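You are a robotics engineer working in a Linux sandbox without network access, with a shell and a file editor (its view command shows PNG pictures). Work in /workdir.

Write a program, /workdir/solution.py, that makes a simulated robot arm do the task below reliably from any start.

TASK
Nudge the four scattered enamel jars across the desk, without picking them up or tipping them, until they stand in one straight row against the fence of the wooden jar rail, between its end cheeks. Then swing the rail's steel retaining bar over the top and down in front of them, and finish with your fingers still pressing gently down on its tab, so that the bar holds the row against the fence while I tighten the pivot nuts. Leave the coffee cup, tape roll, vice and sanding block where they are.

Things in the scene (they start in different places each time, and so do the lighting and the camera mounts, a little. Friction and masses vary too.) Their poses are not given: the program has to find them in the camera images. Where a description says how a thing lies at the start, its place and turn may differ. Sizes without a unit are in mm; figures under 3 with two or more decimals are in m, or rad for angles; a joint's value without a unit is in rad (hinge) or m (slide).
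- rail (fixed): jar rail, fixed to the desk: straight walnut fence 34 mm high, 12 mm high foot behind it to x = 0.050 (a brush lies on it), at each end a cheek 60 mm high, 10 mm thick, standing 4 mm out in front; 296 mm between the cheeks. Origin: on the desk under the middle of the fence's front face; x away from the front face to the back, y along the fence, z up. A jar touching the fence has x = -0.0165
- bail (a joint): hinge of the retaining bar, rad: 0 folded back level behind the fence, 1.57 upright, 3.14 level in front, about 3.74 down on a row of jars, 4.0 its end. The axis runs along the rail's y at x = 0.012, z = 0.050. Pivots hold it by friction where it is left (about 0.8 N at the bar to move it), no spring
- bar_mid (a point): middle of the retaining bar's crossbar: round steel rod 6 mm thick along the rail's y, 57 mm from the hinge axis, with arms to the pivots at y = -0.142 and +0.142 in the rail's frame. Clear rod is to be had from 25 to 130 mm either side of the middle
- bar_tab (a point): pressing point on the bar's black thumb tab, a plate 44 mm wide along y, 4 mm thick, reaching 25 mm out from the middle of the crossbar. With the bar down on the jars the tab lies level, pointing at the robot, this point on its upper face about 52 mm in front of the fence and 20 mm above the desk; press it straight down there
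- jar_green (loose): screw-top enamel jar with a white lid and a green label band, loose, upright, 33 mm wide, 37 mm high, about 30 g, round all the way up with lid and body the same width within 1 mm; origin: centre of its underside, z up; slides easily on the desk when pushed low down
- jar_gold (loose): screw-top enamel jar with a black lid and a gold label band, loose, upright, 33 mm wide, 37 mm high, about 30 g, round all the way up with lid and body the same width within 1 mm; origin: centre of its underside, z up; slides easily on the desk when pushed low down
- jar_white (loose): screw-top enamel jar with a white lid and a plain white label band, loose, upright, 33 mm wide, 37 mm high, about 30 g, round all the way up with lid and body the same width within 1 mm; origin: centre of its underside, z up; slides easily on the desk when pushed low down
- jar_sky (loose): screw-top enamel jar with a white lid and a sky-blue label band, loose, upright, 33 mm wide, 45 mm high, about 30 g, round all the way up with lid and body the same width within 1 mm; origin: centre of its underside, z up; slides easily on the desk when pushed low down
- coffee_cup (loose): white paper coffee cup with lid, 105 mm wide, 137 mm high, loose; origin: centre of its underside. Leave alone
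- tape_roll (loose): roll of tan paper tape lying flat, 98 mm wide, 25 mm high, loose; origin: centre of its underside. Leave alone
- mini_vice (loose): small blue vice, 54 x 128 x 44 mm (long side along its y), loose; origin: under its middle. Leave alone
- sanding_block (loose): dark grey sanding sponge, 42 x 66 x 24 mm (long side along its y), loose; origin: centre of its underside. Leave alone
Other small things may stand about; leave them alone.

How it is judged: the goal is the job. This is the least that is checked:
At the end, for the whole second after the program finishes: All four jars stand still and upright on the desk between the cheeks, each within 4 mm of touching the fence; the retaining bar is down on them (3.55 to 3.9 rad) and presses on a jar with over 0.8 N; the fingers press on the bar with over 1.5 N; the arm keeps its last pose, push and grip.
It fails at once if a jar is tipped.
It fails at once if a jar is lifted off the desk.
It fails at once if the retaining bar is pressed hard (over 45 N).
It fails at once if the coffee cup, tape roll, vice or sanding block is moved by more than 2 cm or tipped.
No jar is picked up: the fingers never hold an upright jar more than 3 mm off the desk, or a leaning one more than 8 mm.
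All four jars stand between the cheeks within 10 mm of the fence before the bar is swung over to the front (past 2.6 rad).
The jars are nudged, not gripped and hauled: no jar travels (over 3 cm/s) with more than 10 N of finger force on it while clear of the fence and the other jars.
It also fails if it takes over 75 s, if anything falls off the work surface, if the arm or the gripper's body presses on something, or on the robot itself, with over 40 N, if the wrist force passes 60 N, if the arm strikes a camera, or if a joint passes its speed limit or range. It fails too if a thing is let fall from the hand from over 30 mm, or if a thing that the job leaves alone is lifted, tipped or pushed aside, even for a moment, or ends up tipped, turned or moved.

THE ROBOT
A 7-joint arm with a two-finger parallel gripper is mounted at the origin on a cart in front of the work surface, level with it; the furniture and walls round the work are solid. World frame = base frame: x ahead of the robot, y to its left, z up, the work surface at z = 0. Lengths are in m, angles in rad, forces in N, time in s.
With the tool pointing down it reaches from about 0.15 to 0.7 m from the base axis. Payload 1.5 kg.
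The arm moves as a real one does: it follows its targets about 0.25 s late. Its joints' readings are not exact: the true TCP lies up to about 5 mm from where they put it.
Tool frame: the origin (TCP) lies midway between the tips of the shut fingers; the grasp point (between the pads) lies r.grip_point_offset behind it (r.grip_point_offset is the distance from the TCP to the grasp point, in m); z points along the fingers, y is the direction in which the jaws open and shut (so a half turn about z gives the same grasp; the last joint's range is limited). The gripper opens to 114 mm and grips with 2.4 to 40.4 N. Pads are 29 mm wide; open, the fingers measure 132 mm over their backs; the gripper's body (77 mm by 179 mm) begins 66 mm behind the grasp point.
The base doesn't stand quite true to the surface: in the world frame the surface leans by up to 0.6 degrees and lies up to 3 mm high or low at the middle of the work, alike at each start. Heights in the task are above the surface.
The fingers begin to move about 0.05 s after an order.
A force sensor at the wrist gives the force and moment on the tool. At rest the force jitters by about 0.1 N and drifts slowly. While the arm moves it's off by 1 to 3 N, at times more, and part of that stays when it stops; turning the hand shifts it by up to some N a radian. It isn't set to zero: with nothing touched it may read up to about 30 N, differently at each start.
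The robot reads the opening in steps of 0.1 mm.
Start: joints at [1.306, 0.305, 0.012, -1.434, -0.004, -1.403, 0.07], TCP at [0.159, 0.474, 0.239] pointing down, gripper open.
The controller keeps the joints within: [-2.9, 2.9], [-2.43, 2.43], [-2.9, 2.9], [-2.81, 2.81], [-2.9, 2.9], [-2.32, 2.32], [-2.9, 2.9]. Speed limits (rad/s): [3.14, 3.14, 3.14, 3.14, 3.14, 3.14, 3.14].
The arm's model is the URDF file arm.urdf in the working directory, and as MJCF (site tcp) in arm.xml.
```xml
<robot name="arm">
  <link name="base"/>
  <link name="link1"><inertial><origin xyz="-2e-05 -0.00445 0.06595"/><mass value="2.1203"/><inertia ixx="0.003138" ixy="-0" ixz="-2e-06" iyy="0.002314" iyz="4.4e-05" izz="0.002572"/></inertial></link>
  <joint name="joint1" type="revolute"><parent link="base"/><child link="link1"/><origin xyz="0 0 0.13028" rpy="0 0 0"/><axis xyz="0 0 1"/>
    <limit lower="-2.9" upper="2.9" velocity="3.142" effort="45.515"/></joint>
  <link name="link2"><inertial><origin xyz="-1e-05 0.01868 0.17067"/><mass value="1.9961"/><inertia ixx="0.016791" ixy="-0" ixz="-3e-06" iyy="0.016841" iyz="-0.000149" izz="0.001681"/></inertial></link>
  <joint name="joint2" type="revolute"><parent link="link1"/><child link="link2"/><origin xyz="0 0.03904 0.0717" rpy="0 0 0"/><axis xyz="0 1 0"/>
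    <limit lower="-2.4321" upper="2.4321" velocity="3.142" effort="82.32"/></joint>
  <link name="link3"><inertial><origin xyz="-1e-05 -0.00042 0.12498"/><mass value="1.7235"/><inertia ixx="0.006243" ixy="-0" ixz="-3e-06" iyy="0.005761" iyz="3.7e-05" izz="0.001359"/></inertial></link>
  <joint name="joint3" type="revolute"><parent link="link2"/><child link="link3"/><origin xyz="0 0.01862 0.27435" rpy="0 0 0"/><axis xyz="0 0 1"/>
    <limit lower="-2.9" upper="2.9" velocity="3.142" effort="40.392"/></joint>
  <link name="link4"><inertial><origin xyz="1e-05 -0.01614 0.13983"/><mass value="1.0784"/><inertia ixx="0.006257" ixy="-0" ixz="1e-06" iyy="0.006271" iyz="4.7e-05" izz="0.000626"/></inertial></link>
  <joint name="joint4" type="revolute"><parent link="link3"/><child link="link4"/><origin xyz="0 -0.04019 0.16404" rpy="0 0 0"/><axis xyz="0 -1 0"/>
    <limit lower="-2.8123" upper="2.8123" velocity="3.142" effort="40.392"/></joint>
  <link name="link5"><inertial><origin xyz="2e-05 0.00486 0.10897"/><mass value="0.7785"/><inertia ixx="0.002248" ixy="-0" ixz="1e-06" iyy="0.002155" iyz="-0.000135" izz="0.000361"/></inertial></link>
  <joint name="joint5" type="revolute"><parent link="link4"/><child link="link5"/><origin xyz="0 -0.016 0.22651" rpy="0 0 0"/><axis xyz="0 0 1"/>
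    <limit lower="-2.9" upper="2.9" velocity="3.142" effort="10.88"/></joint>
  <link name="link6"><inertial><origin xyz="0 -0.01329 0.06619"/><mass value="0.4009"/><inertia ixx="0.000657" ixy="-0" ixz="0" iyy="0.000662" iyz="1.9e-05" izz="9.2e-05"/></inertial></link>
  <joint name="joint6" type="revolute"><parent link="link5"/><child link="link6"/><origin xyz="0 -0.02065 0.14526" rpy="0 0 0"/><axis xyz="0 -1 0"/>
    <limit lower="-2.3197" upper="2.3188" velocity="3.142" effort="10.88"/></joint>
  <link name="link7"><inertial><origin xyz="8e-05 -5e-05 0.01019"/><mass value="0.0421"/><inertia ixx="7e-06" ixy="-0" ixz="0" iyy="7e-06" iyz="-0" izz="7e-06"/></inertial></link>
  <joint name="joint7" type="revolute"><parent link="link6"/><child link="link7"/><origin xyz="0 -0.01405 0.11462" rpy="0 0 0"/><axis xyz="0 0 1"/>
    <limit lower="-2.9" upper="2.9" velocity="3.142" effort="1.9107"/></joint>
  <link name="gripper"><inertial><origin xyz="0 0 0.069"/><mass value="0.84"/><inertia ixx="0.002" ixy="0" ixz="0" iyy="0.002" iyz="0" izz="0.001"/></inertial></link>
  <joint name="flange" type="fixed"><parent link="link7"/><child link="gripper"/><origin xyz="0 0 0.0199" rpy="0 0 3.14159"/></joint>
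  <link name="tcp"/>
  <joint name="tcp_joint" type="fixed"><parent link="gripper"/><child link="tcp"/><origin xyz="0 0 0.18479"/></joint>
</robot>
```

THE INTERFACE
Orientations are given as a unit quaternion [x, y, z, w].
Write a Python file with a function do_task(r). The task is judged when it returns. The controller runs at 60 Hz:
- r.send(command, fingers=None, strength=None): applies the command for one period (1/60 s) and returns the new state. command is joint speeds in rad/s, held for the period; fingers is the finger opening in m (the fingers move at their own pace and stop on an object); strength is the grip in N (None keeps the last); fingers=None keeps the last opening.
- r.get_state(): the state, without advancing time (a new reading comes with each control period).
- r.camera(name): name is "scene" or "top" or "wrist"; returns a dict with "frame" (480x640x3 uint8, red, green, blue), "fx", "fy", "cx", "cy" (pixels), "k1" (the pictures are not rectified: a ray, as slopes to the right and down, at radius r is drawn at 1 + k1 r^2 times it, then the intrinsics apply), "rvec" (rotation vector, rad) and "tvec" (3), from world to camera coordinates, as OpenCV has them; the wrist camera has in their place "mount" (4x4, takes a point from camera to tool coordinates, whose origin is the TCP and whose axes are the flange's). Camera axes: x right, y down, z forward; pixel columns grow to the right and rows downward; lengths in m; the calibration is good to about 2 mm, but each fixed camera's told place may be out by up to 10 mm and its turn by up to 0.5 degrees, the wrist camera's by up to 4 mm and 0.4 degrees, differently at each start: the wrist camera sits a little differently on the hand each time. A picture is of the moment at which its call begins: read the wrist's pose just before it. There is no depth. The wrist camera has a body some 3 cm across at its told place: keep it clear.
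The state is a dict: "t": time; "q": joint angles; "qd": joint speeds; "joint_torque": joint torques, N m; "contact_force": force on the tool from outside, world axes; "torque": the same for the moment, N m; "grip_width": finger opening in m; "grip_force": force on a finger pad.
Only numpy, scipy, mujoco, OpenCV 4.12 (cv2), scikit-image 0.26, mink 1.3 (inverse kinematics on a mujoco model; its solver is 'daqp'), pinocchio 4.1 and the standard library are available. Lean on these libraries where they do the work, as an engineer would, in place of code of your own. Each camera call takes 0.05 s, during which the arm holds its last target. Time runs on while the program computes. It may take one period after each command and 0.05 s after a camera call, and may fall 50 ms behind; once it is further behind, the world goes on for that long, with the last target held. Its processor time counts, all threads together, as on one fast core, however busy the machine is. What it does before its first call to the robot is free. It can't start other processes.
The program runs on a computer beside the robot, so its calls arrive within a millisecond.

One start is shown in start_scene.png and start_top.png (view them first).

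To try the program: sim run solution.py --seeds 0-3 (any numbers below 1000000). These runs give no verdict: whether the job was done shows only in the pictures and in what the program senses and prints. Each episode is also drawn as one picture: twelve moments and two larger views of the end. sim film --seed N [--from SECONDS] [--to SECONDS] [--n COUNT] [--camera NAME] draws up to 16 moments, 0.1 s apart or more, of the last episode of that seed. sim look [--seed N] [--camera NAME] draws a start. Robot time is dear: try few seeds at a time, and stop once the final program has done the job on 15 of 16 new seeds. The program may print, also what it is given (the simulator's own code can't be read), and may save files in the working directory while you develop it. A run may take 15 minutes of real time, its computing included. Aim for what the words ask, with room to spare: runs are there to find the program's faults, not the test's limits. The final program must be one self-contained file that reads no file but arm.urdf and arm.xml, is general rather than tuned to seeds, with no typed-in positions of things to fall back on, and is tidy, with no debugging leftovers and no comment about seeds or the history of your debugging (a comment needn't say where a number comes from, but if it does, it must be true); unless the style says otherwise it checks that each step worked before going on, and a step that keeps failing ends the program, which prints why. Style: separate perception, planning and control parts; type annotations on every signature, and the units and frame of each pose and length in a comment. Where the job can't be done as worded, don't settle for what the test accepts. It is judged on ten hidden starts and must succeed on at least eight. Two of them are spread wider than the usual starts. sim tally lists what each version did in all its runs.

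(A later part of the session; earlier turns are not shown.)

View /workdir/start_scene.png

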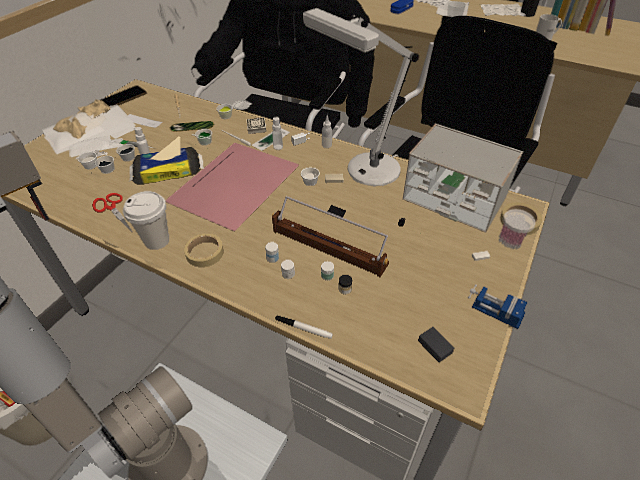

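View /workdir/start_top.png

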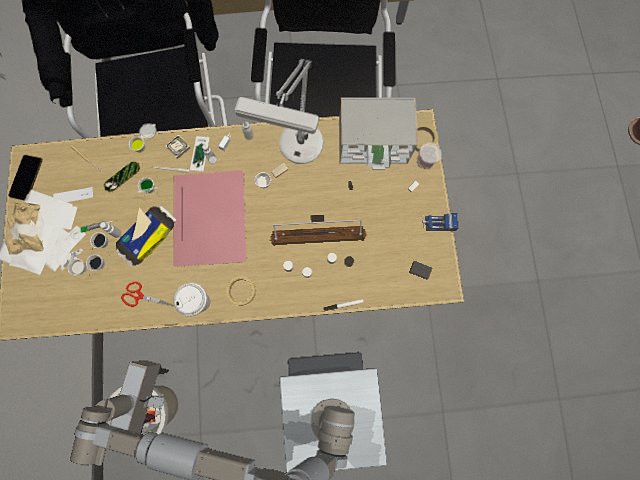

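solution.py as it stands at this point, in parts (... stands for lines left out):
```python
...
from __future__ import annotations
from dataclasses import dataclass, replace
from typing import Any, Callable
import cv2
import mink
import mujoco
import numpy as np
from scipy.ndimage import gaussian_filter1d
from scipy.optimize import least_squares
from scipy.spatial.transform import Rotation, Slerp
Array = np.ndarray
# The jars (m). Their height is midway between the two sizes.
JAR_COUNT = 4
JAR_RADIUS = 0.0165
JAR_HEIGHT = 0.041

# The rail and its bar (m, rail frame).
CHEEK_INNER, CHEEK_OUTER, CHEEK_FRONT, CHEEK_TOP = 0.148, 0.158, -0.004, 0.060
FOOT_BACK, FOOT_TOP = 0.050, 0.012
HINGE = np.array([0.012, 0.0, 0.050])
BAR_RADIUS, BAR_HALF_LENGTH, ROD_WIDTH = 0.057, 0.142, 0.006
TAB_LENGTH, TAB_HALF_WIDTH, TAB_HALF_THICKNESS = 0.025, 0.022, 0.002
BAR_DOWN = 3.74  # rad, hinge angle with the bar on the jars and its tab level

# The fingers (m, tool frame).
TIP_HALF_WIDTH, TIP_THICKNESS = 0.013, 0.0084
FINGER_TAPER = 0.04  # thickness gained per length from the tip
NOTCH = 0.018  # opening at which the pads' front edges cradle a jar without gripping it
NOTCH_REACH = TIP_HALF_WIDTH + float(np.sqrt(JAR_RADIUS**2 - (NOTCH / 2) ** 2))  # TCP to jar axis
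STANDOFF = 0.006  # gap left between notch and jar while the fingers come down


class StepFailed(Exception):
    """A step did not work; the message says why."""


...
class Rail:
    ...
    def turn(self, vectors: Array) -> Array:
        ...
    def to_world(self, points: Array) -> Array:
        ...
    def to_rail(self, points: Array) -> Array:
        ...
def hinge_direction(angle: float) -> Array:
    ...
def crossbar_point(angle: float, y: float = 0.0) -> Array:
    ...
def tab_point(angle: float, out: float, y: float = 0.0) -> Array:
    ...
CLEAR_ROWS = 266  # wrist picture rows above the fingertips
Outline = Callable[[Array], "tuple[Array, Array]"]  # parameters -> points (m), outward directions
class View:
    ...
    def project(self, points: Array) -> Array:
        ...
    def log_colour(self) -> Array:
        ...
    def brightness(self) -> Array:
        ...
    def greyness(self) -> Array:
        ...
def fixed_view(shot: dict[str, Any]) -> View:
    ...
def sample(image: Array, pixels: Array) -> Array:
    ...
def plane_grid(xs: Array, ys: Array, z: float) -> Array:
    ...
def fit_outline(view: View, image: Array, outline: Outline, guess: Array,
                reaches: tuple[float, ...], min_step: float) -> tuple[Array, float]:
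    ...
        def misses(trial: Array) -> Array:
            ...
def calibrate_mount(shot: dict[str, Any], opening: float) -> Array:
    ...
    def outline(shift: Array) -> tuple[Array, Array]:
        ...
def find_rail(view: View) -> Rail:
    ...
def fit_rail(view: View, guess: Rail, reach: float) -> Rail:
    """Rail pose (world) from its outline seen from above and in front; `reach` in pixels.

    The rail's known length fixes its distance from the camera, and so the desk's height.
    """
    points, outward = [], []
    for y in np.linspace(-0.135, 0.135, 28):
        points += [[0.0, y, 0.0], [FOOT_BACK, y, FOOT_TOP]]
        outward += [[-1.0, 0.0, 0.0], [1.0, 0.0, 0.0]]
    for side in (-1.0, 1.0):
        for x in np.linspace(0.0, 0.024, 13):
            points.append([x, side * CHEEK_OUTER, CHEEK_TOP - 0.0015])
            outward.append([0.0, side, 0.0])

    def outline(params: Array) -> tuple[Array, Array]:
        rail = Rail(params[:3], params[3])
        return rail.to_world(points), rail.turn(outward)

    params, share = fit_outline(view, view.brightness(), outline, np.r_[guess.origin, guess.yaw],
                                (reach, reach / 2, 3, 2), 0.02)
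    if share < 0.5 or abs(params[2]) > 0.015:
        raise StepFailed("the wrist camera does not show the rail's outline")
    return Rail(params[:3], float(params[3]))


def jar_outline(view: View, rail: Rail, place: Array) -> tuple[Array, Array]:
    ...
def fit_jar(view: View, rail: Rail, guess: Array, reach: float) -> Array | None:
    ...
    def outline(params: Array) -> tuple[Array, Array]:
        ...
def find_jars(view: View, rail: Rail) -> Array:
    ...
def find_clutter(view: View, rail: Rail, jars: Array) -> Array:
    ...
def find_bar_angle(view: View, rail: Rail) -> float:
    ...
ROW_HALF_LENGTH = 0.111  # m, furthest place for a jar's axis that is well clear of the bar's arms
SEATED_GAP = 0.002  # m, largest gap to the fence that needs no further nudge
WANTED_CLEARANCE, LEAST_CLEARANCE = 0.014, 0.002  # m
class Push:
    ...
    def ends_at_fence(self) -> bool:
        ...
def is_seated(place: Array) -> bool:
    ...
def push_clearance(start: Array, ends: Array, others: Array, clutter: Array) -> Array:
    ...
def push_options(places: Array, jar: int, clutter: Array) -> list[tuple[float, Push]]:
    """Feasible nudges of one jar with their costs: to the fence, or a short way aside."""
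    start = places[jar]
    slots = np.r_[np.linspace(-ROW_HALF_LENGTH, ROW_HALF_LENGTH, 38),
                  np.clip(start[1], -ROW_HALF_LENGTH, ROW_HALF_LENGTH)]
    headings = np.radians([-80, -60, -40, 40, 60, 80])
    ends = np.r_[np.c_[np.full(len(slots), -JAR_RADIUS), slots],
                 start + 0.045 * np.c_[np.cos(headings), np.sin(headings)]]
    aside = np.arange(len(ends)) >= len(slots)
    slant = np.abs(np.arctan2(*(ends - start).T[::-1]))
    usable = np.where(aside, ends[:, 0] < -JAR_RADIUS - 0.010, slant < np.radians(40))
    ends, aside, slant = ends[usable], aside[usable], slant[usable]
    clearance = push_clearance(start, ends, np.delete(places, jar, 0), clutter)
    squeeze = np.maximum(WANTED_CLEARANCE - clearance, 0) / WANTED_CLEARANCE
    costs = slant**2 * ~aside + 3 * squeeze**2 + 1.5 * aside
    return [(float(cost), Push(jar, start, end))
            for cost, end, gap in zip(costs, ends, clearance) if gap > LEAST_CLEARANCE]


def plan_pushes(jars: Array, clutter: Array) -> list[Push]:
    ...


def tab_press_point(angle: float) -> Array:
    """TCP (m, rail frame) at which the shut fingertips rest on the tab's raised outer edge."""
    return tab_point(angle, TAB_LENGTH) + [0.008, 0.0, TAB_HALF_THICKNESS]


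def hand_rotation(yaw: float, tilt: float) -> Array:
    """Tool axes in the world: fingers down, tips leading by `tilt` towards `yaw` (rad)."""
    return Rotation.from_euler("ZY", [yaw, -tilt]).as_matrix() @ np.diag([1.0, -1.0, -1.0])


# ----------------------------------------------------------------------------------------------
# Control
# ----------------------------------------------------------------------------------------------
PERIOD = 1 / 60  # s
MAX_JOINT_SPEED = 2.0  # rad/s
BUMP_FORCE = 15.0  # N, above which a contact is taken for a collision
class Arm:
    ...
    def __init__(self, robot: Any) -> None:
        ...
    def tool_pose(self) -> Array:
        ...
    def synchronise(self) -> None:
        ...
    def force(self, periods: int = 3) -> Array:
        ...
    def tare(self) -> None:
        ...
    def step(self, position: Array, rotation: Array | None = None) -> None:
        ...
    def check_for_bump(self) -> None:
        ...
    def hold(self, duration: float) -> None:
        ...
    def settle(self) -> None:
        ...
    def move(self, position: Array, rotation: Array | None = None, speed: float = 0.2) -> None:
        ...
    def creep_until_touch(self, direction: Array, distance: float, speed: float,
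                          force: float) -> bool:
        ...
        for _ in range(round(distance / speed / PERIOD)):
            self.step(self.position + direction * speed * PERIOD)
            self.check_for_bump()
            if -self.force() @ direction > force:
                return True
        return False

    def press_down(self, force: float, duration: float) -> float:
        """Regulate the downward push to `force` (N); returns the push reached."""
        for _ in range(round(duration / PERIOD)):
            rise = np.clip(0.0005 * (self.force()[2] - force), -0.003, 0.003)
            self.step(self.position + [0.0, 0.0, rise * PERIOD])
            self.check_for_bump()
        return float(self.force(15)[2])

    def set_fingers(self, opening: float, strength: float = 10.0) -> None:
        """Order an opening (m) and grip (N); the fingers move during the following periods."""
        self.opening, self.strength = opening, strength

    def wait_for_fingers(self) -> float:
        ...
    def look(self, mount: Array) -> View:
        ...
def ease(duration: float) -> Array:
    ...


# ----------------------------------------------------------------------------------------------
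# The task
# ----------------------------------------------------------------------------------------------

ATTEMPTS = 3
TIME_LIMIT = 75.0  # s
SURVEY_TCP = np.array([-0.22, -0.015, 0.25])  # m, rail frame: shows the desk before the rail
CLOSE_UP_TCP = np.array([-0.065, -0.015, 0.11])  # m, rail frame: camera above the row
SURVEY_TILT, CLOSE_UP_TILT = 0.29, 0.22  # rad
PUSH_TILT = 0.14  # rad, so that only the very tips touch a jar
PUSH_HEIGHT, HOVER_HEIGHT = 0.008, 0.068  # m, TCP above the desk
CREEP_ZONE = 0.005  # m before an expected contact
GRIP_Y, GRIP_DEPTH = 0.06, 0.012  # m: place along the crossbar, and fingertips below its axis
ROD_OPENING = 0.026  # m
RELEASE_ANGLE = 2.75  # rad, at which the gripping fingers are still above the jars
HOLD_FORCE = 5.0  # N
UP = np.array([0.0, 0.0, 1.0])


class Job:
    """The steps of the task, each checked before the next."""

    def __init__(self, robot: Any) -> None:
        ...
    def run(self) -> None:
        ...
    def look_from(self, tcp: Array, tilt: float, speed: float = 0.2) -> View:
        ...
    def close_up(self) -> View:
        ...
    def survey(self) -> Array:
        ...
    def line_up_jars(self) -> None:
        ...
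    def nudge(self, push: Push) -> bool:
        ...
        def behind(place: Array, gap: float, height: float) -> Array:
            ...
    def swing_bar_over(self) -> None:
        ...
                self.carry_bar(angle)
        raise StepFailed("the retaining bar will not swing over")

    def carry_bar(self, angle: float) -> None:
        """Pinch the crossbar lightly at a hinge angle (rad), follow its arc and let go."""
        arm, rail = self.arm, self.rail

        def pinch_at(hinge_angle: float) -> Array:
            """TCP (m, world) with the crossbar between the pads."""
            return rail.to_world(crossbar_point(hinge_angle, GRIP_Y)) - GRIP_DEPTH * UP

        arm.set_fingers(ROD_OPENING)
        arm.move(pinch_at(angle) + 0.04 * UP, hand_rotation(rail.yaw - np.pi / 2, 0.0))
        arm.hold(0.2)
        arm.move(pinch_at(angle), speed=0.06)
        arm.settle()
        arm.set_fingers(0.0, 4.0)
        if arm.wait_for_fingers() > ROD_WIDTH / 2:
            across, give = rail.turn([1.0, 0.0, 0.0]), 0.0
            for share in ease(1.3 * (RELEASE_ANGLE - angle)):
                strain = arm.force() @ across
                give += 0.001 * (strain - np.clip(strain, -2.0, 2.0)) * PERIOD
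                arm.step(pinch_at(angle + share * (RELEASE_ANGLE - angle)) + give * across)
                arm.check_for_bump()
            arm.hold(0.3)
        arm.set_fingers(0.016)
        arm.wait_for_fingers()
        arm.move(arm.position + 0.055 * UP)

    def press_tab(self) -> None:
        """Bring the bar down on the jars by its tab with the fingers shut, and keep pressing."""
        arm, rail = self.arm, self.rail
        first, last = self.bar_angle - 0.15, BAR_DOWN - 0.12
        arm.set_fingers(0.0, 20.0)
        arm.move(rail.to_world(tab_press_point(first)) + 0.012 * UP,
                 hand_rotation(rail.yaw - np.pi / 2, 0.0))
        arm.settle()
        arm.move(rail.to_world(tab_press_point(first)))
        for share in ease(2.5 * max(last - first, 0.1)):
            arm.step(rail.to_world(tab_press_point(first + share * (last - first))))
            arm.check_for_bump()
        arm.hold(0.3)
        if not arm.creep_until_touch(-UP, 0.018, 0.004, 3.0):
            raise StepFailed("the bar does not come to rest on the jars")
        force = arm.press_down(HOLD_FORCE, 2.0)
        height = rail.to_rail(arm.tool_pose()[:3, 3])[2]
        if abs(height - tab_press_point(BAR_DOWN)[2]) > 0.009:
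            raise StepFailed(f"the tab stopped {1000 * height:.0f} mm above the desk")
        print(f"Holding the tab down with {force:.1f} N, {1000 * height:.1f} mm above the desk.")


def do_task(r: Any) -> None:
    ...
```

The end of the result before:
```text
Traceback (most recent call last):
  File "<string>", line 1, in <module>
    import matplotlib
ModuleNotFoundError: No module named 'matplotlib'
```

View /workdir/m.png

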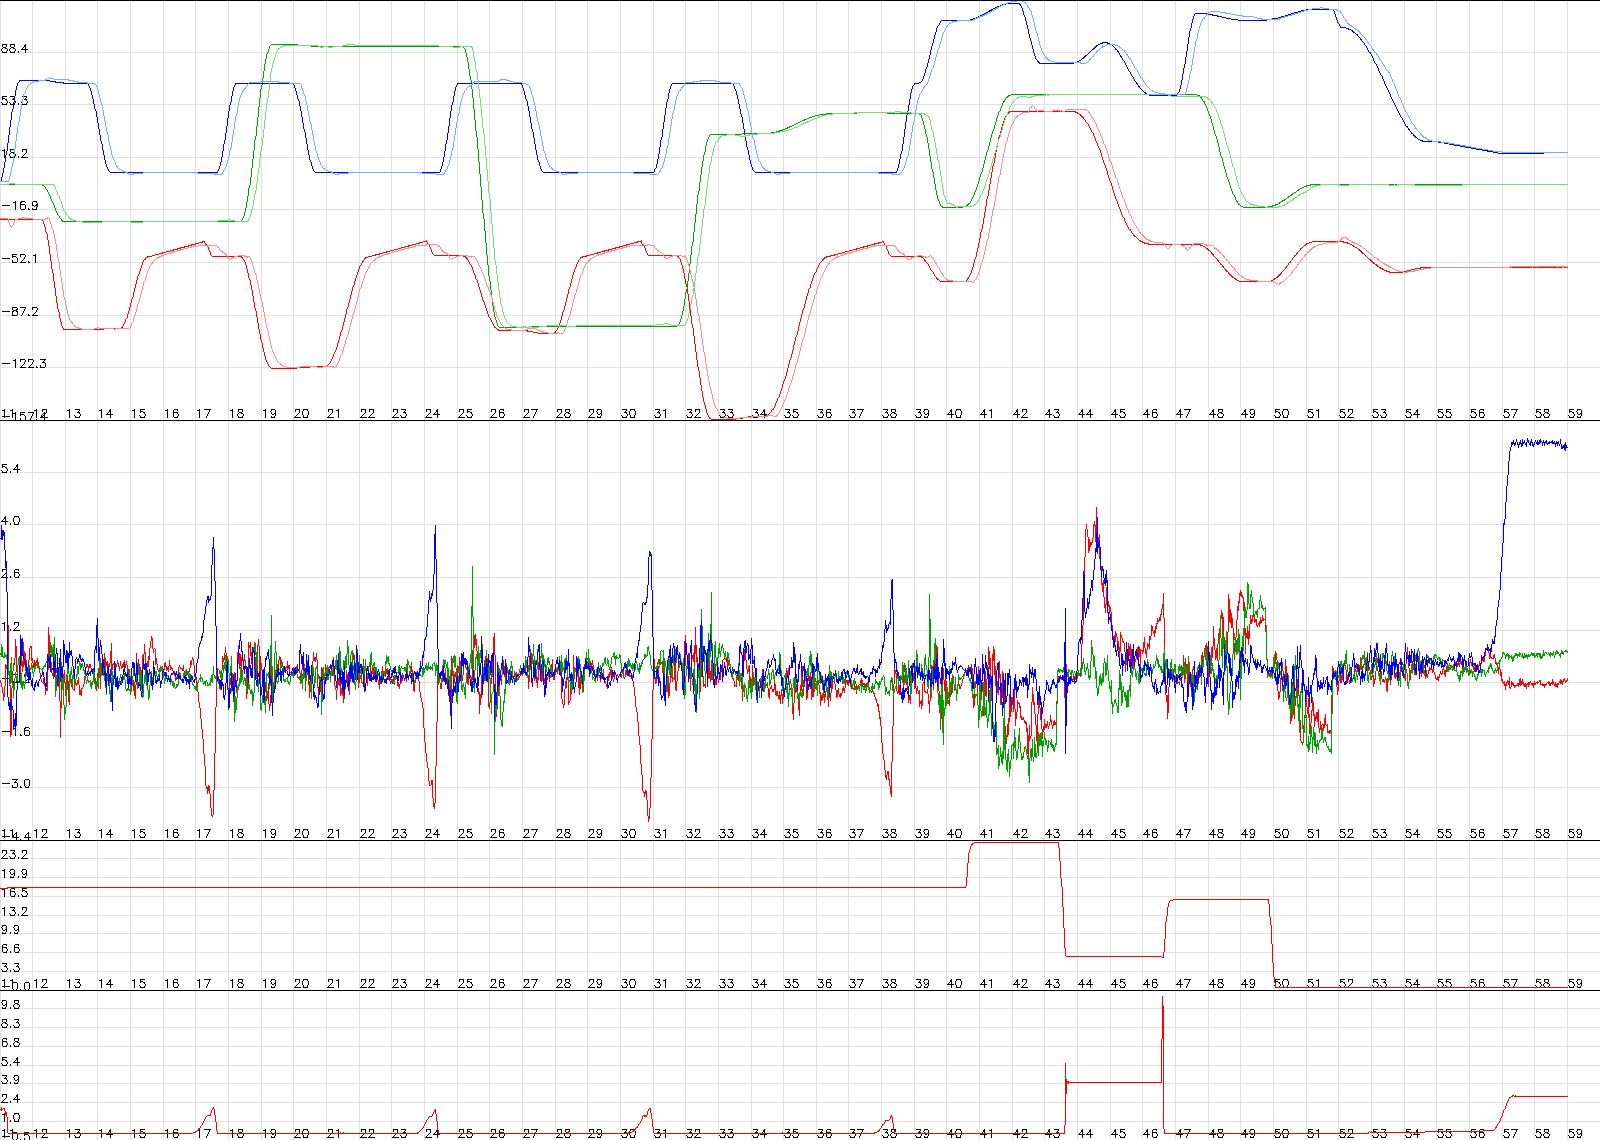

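```bash
cd /workdir; python - <<'E'
s=open('solution.py').read()
def rep(a,b):
    global s
    assert s.count(a)==1,(a,s.count(a)); s=s.replace(a,b)
rep('CHEEK_TOP - 0.0015])','CHEEK_TOP - CHEEK_ROUNDING])')
rep('FOOT_BACK, FOOT_TOP =','CHEEK_ROUNDING = 0.003  # a cheek\'s outline lies this far below its top\nFOOT_BACK, FOOT_TOP =')
rep("NOTCH_REACH = TIP_HALF_WIDTH + float(np.sqrt(JAR_RADIUS**2 - (NOTCH / 2) ** 2))  # TCP to jar axis","NOTCH_REACH = 0.025  # from the TCP to the axis of a jar in the notch")
rep("STANDOFF = 0.006","STANDOFF = 0.008")
rep("slant < np.radians(40)","slant < np.radians(50)")
rep("TIME_LIMIT = 75.0  # s\n","")
rep("-0.015, 0.11])","-0.015, 0.125])")
rep('''def hand_rotation(yaw: float, tilt: float) -> Array:
    """Tool axes in the world: fingers down, tips leading by `tilt` towards `yaw` (rad)."""
    return Rotation.from_euler("ZY", [yaw, -tilt]).as_matrix() @ np.diag([1.0, -1.0, -1.0])''','''def hand_rotation(yaw: float, tilt: float, jaws_ahead: bool = False) -> Array:
    """Tool axes in the world: fingers down, their tips leading by `tilt` towards `yaw` (rad).

    The jaws open across that direction, or along it with `jaws_ahead`.
    """
    turn = -np.pi / 2 if jaws_ahead else 0.0
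    return Rotation.from_euler("ZYZ", [yaw, -tilt, turn]).as_matrix() @ np.diag([1.0, -1.0, -1.0])''')
rep('''        def pinch_at(hinge_angle: float) -> Array:
            """TCP (m, world) with the crossbar between the pads."""
            return rail.to_world(crossbar_point(hinge_angle, GRIP_Y)) - GRIP_DEPTH * UP
''','''        rotation = hand_rotation(rail.yaw, GRIP_TILT, jaws_ahead=True)
        across, down = rotation[:, 1], rotation[:, 2]

        def pinch_at(hinge_angle: float) -> Array:
            """TCP (m, world) with the crossbar between the pads."""
            return rail.to_world(crossbar_point(hinge_angle, GRIP_Y)) + GRIP_DEPTH * down
''')
rep("arm.move(pinch_at(angle) + 0.04 * UP, hand_rotation(rail.yaw - np.pi / 2, 0.0))","arm.move(pinch_at(angle) - 0.045 * down, rotation)")
rep("across, give = rail.turn([1.0, 0.0, 0.0]), 0.0","give = 0.0  # m yielded to the bar where its arc is not quite the expected one")
rep("arm.set_fingers(0.016)","arm.set_fingers(NOTCH, GRIP_FORCE)")
rep("arm.set_fingers(0.0, 4.0)","arm.set_fingers(0.0, GRIP_FORCE)")
rep("arm.move(arm.position + 0.055 * UP)","arm.move(arm.position - 0.06 * down)")
rep("hand_rotation(rail.yaw - np.pi / 2, 0.0))\n        arm.settle()","hand_rotation(rail.yaw, 0.0, jaws_ahead=True))\n        arm.settle()")
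rep("GRIP_Y, GRIP_DEPTH = 0.06, 0.012  # m: place along the crossbar, and fingertips below its axis","GRIP_Y, GRIP_DEPTH = -0.06, 0.012  # m: place along the crossbar, and fingertips past its axis\nGRIP_TILT = 0.17  # rad, keeps the wrist back from what stands behind the rail\nGRIP_FORCE = 4.0  # N, light enough for the rod to turn between the pads")
rep('''    def press_down(self, force: float, duration: float) -> float:
        """Regulate the downward push to `force` (N); returns the push reached."""
        for _ in range(round(duration / PERIOD)):
            rise = np.clip(0.0005 * (self.force()[2] - force), -0.003, 0.003)
            self.step(self.position + [0.0, 0.0, rise * PERIOD])
            self.check_for_bump()
        return float(self.force(15)[2])
''','''    def press_down(self, least: float, most: float) -> bool:
        """Adjust the downward push until it has stayed within a range (N) for a second at rest."""
        rested = 0.0
        for _ in range(round(6.0 / PERIOD)):
            push = self.force(5)[2]
            speed = 0.002 * (float(push > most) - float(push < least))
            rested = 0.0 if speed else rested + PERIOD
            if rested > 1.0:
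                return True
            self.step(self.position + [0.0, 0.0, speed * PERIOD])
            self.check_for_bump()
        return False
''')
rep("HOLD_FORCE = 5.0  # N","HOLD_FORCES = (4.0, 7.0)  # N, least and most push on the tab")
rep('''-UP, 0.018, 0.004, 3.0):''','''-UP, 0.018, 0.004, 2.0):''')
rep('''        force = arm.press_down(HOLD_FORCE, 2.0)
''','''        if not arm.press_down(*HOLD_FORCES):
            raise StepFailed("the push on the tab does not become steady")
        force = arm.force(15)[2]
''')
open('solution.py','w').write(s)
E
cat > off4.py <<'E'
import numpy as np,time,solution as S
g=np.random.default_rng(0)
for name,jy,x0,x1,penx in(('usual',.02,-.14,-.06,-.21),('wide',.04,-.18,-.04,-.21),('free',None,-.18,-.04,-.26)):
    n=[];T=[];fail=0
    for k in range(150):
        while 1:
            y=np.array([-.1,-.033,.033,.1])+g.uniform(-jy,jy,4) if jy else g.uniform(-.16,.16,4)
            j=np.c_[g.uniform(x0,x1,4),y];D=np.linalg.norm(j[:,None]-j,axis=2)+np.eye(4)
            if D.min()>.04:break
        yy=np.arange(-.065,.065,.003)+g.uniform(-.1,.1);c=np.r_[np.c_[yy*0+penx+.008,yy],np.c_[yy*0+penx-.008,yy]]
        t=time.time()
        try:n.append(len(S.plan_pushes(j,c)))
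        except S.StepFailed:
            fail+=1
            if fail<4:print(np.round(j*1000).tolist())
        T.append(time.time()-t)
    print(name,'fail',fail,np.bincount(n),max(T))
E
python off4.py; sed -i 's/TOUCH=True/TOUCH=False/' wrap.txt; cat solution.py wrap.txt > dev.py; sim run dev.py --seeds 10,14,16,17
```

```text
usual fail 0 [  0   0   0   0 150] 0.17646455764770508
[[-173.0, -97.0], [-40.0, -19.0], [-121.0, 5.0], [-85.0, 85.0]]
[[-102.0, -67.0], [-177.0, -44.0], [-131.0, 15.0], [-179.0, 118.0]]
[[-176.0, -127.0], [-159.0, -6.0], [-66.0, 19.0], [-85.0, 98.0]]
wide fail 22 [ 0  0  0  0 79 36 13] 0.14623665809631348
[[-173.0, -55.0], [-44.0, -140.0], [-41.0, -88.0], [-160.0, 33.0]]
[[-180.0, -47.0], [-121.0, 60.0], [-123.0, -25.0], [-97.0, -144.0]]
[[-94.0, -67.0], [-99.0, 94.0], [-95.0, 147.0], [-72.0, 25.0]]
free fail 11 [  0   0   0   0 116  19   4] 0.11674284934997559
seed 10: ran (53.89 s, 0.12 s of it while the program computed)
  peaks (forces smoothed over 0.04 s; joint_speed as a share of its limit): {'wrist_N': 5.89, 'joint_speed': 0.53}
  printed:
    shift [ 3.   3.2 -1.3]
    t6.0 survey [ 626.1 -112.1   -0.7] -0.0763 69
    t7.8 closeup [ 6.259e+02 -1.124e+02  6.000e-01] -0.0763
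      t12.5 creep True [-40.7 -25.1   7.4]
    t13.6 nudge True [-62. -25.] [-16. -25.]
      t19.5 creep True [-40.7 -94.    7.2]
    t20.5 nudge True [-116.  -95.] [-16. -95.]
      t25.7 creep True [-40.7  40.    7.3]
    t26.7 nudge True [-75.  41.] [-16.  41.]
      t31.7 creep True [-40.4  88.9   7.4]
    t32.8 nudge True [-78.  88.] [-16.  88.]
    t34.1 closeup [ 625.8 -112.5    0.7] -0.0726
    Jars in a row; gaps to the fence [-0.9 -0.9 -1.4  0.3] mm.
    Bar at 0.67 rad.
    t43.7 closeup [ 6.259e+02 -1.125e+02  6.000e-01] -0.0732
    Bar at 2.73 rad.
      t51.4 creep True [-55.6  -0.4  20.6]
    Holding the tab down with 6.1 N, 20.1 mm above the desk.
    data/r_007_1124.pkl
seed 14: ran (6.93 s, 0.12 s of it while the program computed)
  peaks (forces smoothed over 0.04 s; joint_speed as a share of its limit): {'wrist_N': 1.41, 'joint_speed': 0.35}
  printed:
    shift [ 2.4 -0.1  0.7]
    Stopped: only 3 of the jars can be seen.
    data/r_006_0199.pkl
seed 16: ran (5.92 s, 0.11 s of it while the program computed)
  peaks (forces smoothed over 0.04 s; joint_speed as a share of its limit): {'wrist_N': 1.2, 'joint_speed': 0.48}
  printed:
    shift [2.8 1.4 2.5]
    Stopped: the wrist camera does not show the rail's outline.
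    data/r_005_1628.pkl
seed 17: ran (4.46 s, 0.12 s of it while the program computed)
  peaks (forces smoothed over 0.04 s; joint_speed as a share of its limit): {'wrist_N': 0.57, 'joint_speed': 0.36}
  printed:
    shift [-1.6  1.6  3. ]
    Stopped: the wrist camera does not show the rail's outline.
    data/r_004_0375.pkl
seed 10 drawn, picture: /workdir/pics/film_13_10.png
seed 14 drawn, picture: /workdir/pics/film_13_14.png
seed 16 drawn, picture: /workdir/pics/film_13_16.png
seed 17 drawn, picture: /workdir/pics/film_13_17.png
4 run
```

```bash
cd /workdir; cat > off5.py <<'E'
import pickle,sys,glob,numpy as np,cv2,solution as S
np.set_printoptions(precision=4,suppress=True,linewidth=160)
of=S.fit_outline
def fo(*a):
    r=of(*a);print('   fit',r);return r
S.fit_outline=fo
ims=[]
for f in sorted(glob.glob('data/r_00[4-7]*')):
    d=pickle.load(open(f,'rb'));t,sh,pose,o,yaw=d['views'][-1 if '005' in f else 0];v=S.View(sh,pose);r=S.Rail(o,yaw);print(f,r,len(d['views']))
    try:
        r=S.fit_rail(v,r,20);S.find_jars(v,r)
    except S.StepFailed as e:print(e)
    im=sh['frame'][:300,:,::-1].copy()
    for p in v.project(r.to_world(np.array([[x,y,z] for y in np.linspace(-.158,.158,30) for x,z in((0,0),(.05,.012))]))):im[int(p[1]+.5),int(p[0]+.5)]=(0,255,0)
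    ims.append(np.hstack([im,cv2.cvtColor((v.greyness()[:300]*255).astype('u1'),8)]))
cv2.imwrite('m.png',cv2.resize(np.vstack(ims),None,fx=1.3,fy=1.3))
E
python off5.py
```

View /workdir/m.png

```text
data/r_004_0375.pkl Rail(origin=array([ 0.603 , -0.0376,  0.    ]), yaw=-0.017453292519943295) 1
   fit (array([ 0.6155, -0.0383, -0.0005, -0.0275]), 0.4634146341463415)
the wrist camera does not show the rail's outline
data/r_005_1628.pkl Rail(origin=array([ 0.5652, -0.1629, -0.0002]), yaw=-0.028276005723524768) 2
   fit (array([ 0.58  , -0.1505, -0.0248, -0.0293]), 0.926829268292683)
the wrist camera does not show the rail's outline
data/r_006_0199.pkl Rail(origin=array([ 0.6421, -0.0162,  0.    ]), yaw=0.08726646259971647) 3
   fit (array([ 0.6473, -0.0199, -0.0001,  0.0936]), 0.5487804878048781)
   fit (array([-0.0872, -0.0266, -0.0014]), 1.0)
   fit (array([-0.0822,  0.1095, -0.0017]), 0.9583333333333334)
   fit (array([-0.0879, -0.0934, -0.    ]), 1.0)
data/r_007_1124.pkl Rail(origin=array([ 0.6211, -0.1168,  0.    ]), yaw=-0.08726646259971647) 11
   fit (array([ 0.6262, -0.1118, -0.0005, -0.0729]), 0.5121951219512195)
   fit (array([-0.116 , -0.0945, -0.0004]), 1.0)
   fit (array([-0.0622, -0.0246, -0.0015]), 0.9791666666666666)
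   fit (array([-0.0751,  0.0409, -0.0015]), 0.9791666666666666)
   fit (array([-0.0772,  0.0884, -0.0026]), 0.9166666666666666)
   fit (array([-0.1485, -0.234 ,  0.0045]), 0.20833333333333334)
   fit (array([-0.1445, -0.2605,  0.0094]), 0.4583333333333333)
```

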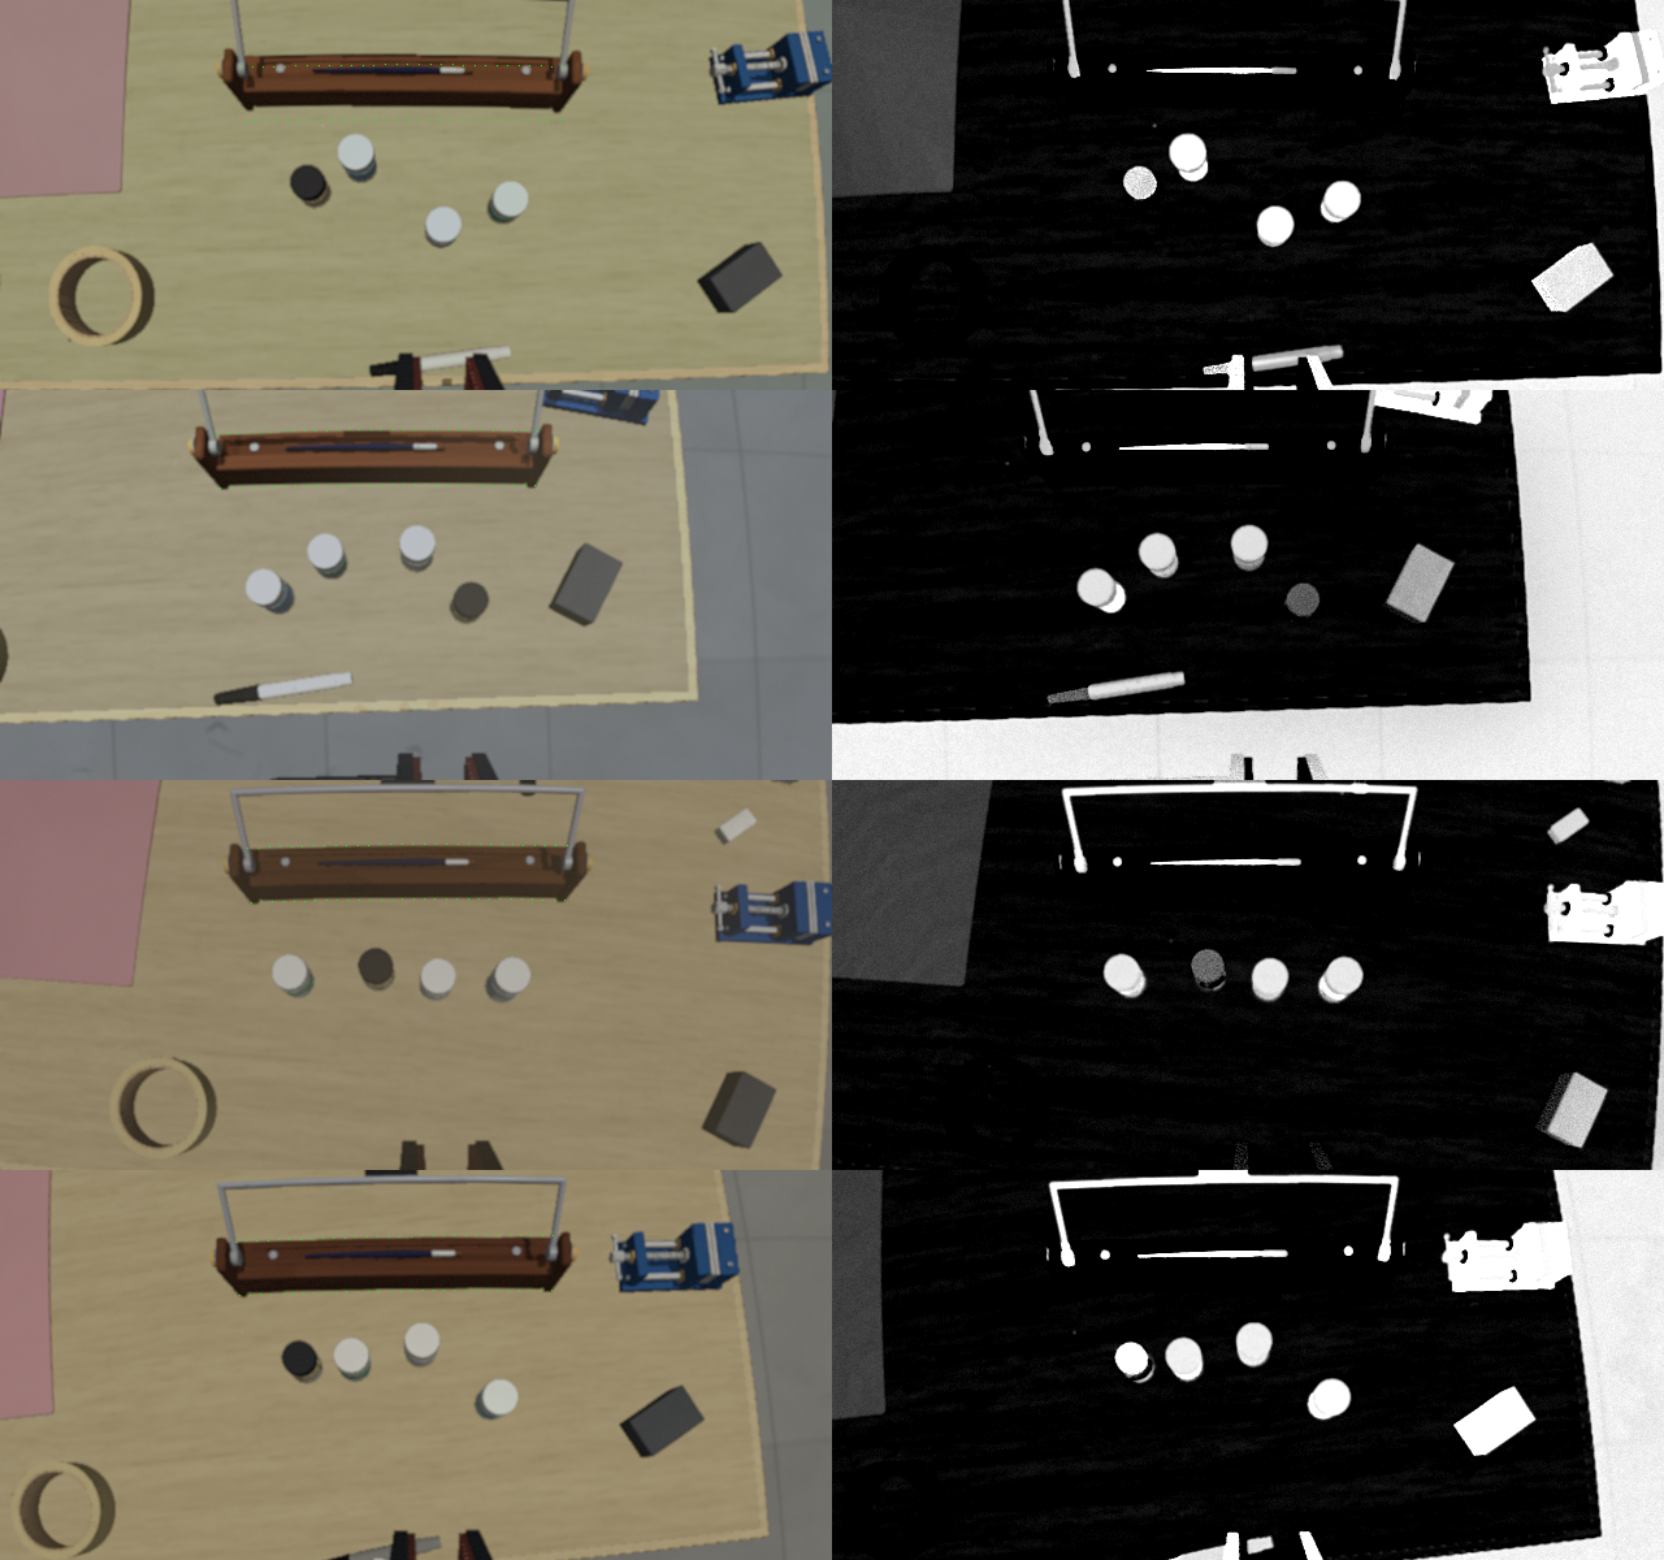

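```bash
cd /workdir; cat > off6.py <<'E'
import pickle,sys,glob,numpy as np,cv2,solution as S
from scipy.ndimage import gaussian_filter1d as gf
np.set_printoptions(precision=2,suppress=True,linewidth=160)
ims=[]
for f in ['data/r_003_1593.pkl','data/r_007_1124.pkl']:
    d=pickle.load(open(f,'rb'));r=S.Rail(*d['views'][-1][3:5])
    if '003' in f:r=S.Rail(r.origin+[0,0,.0015],r.yaw)
    for t,sh,pose,o,yaw in d['views']:
        v=S.View(sh,pose);cam=r.to_rail(pose[:3,3]);out=[]
        for x,z,s in((0,0,-1),(.05,.012,1)):
            xs=np.arange(-.006,.006,.0001);P=S.plane_grid(x+xs,np.linspace(-.1,.1,41),z)
            pr=gf(S.sample(v.brightness(),v.project(r.to_world(P))),5,axis=0,order=1)*s
            out+=[(x-cam[0])/(cam[2]-z),np.median(xs[pr.argmax(0)])*1000]
        print(round(t,1),cam*1000,np.array(out))
for f in sorted(glob.glob('data/r_00[4-7]*')):
    d=pickle.load(open(f,'rb'));im=d['views'][0][1]['frame'][...,::-1]
    im=np.clip((im/255.)**.6*255,0,255).astype('u1')
    ims.append(cv2.resize(np.hstack([im[20:100,150:250],im[20:100,380:480]]),None,fx=6,fy=5,interpolation=cv2.INTER_CUBIC))
cv2.imwrite('m.png',np.vstack(ims))
E
python off6.py
```

View /workdir/m.png

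```text
3.4 [-184.95   -3.59  431.11] [ 0.43  1.1   0.56 -2.6 ]
4.6 [-215.39  -29.31  427.56] [ 0.5   1.2   0.64 -3.1 ]
6.8 [-19.14   0.99 284.44] [ 0.07  0.9   0.25 -0.8 ]
13.6 [-36.73  -9.59 239.93] [ 0.15  0.9   0.38 -0.9 ]
19.9 [-62.3  108.71 239.93] [ 0.26  1.    0.49 -1.5 ]
26.9 [-37.59 -79.78 240.12] [ 0.16  1.    0.38 -0.8 ]
33.3 [-98.78  56.02 239.96] [ 0.41  1.3   0.65 -1.6 ]
40.4 [-18.93   0.69 285.79] [ 0.07  1.2   0.25 -1.  ]
40.5 [-18.96   0.69 285.86] [ 0.07  1.2   0.25 -1.  ]
49.7 [-19.18   0.51 286.67] [ 0.07  1.1   0.25 -0.8 ]
3.4 [-191.89   -7.83  434.97] [ 0.44  2.2   0.57 -1.9 ]
4.5 [-216.69  -33.2   432.62] [ 0.5   1.6   0.63 -1.9 ]
6.0 [-157.52   26.1   432.2 ] [ 0.36  2.1   0.49 -1.9 ]
7.8 [-19.14  -0.72 304.8 ] [ 0.06  1.1   0.24 -0.4 ]
9.1 [-35.12 -13.23 244.69] [ 0.14  1.6   0.37 -0.7 ]
15.0 [-89.3  -82.97 244.2 ] [ 0.37  2.    0.6  -2.5 ]
22.0 [-47.76  51.51 244.23] [ 0.2   1.6   0.42 -0.9 ]
28.0 [-49.85  99.96 244.18] [ 0.2   1.8   0.43 -0.8 ]
34.1 [-19.23  -3.26 304.94] [ 0.06  1.3   0.24 -0.6 ]
34.2 [-19.25  -3.18 305.02] [ 0.06  1.3   0.24 -0.9 ]
43.7 [-19.47  -3.29 306.6 ] [ 0.06  1.4   0.24 -0.7 ]
```

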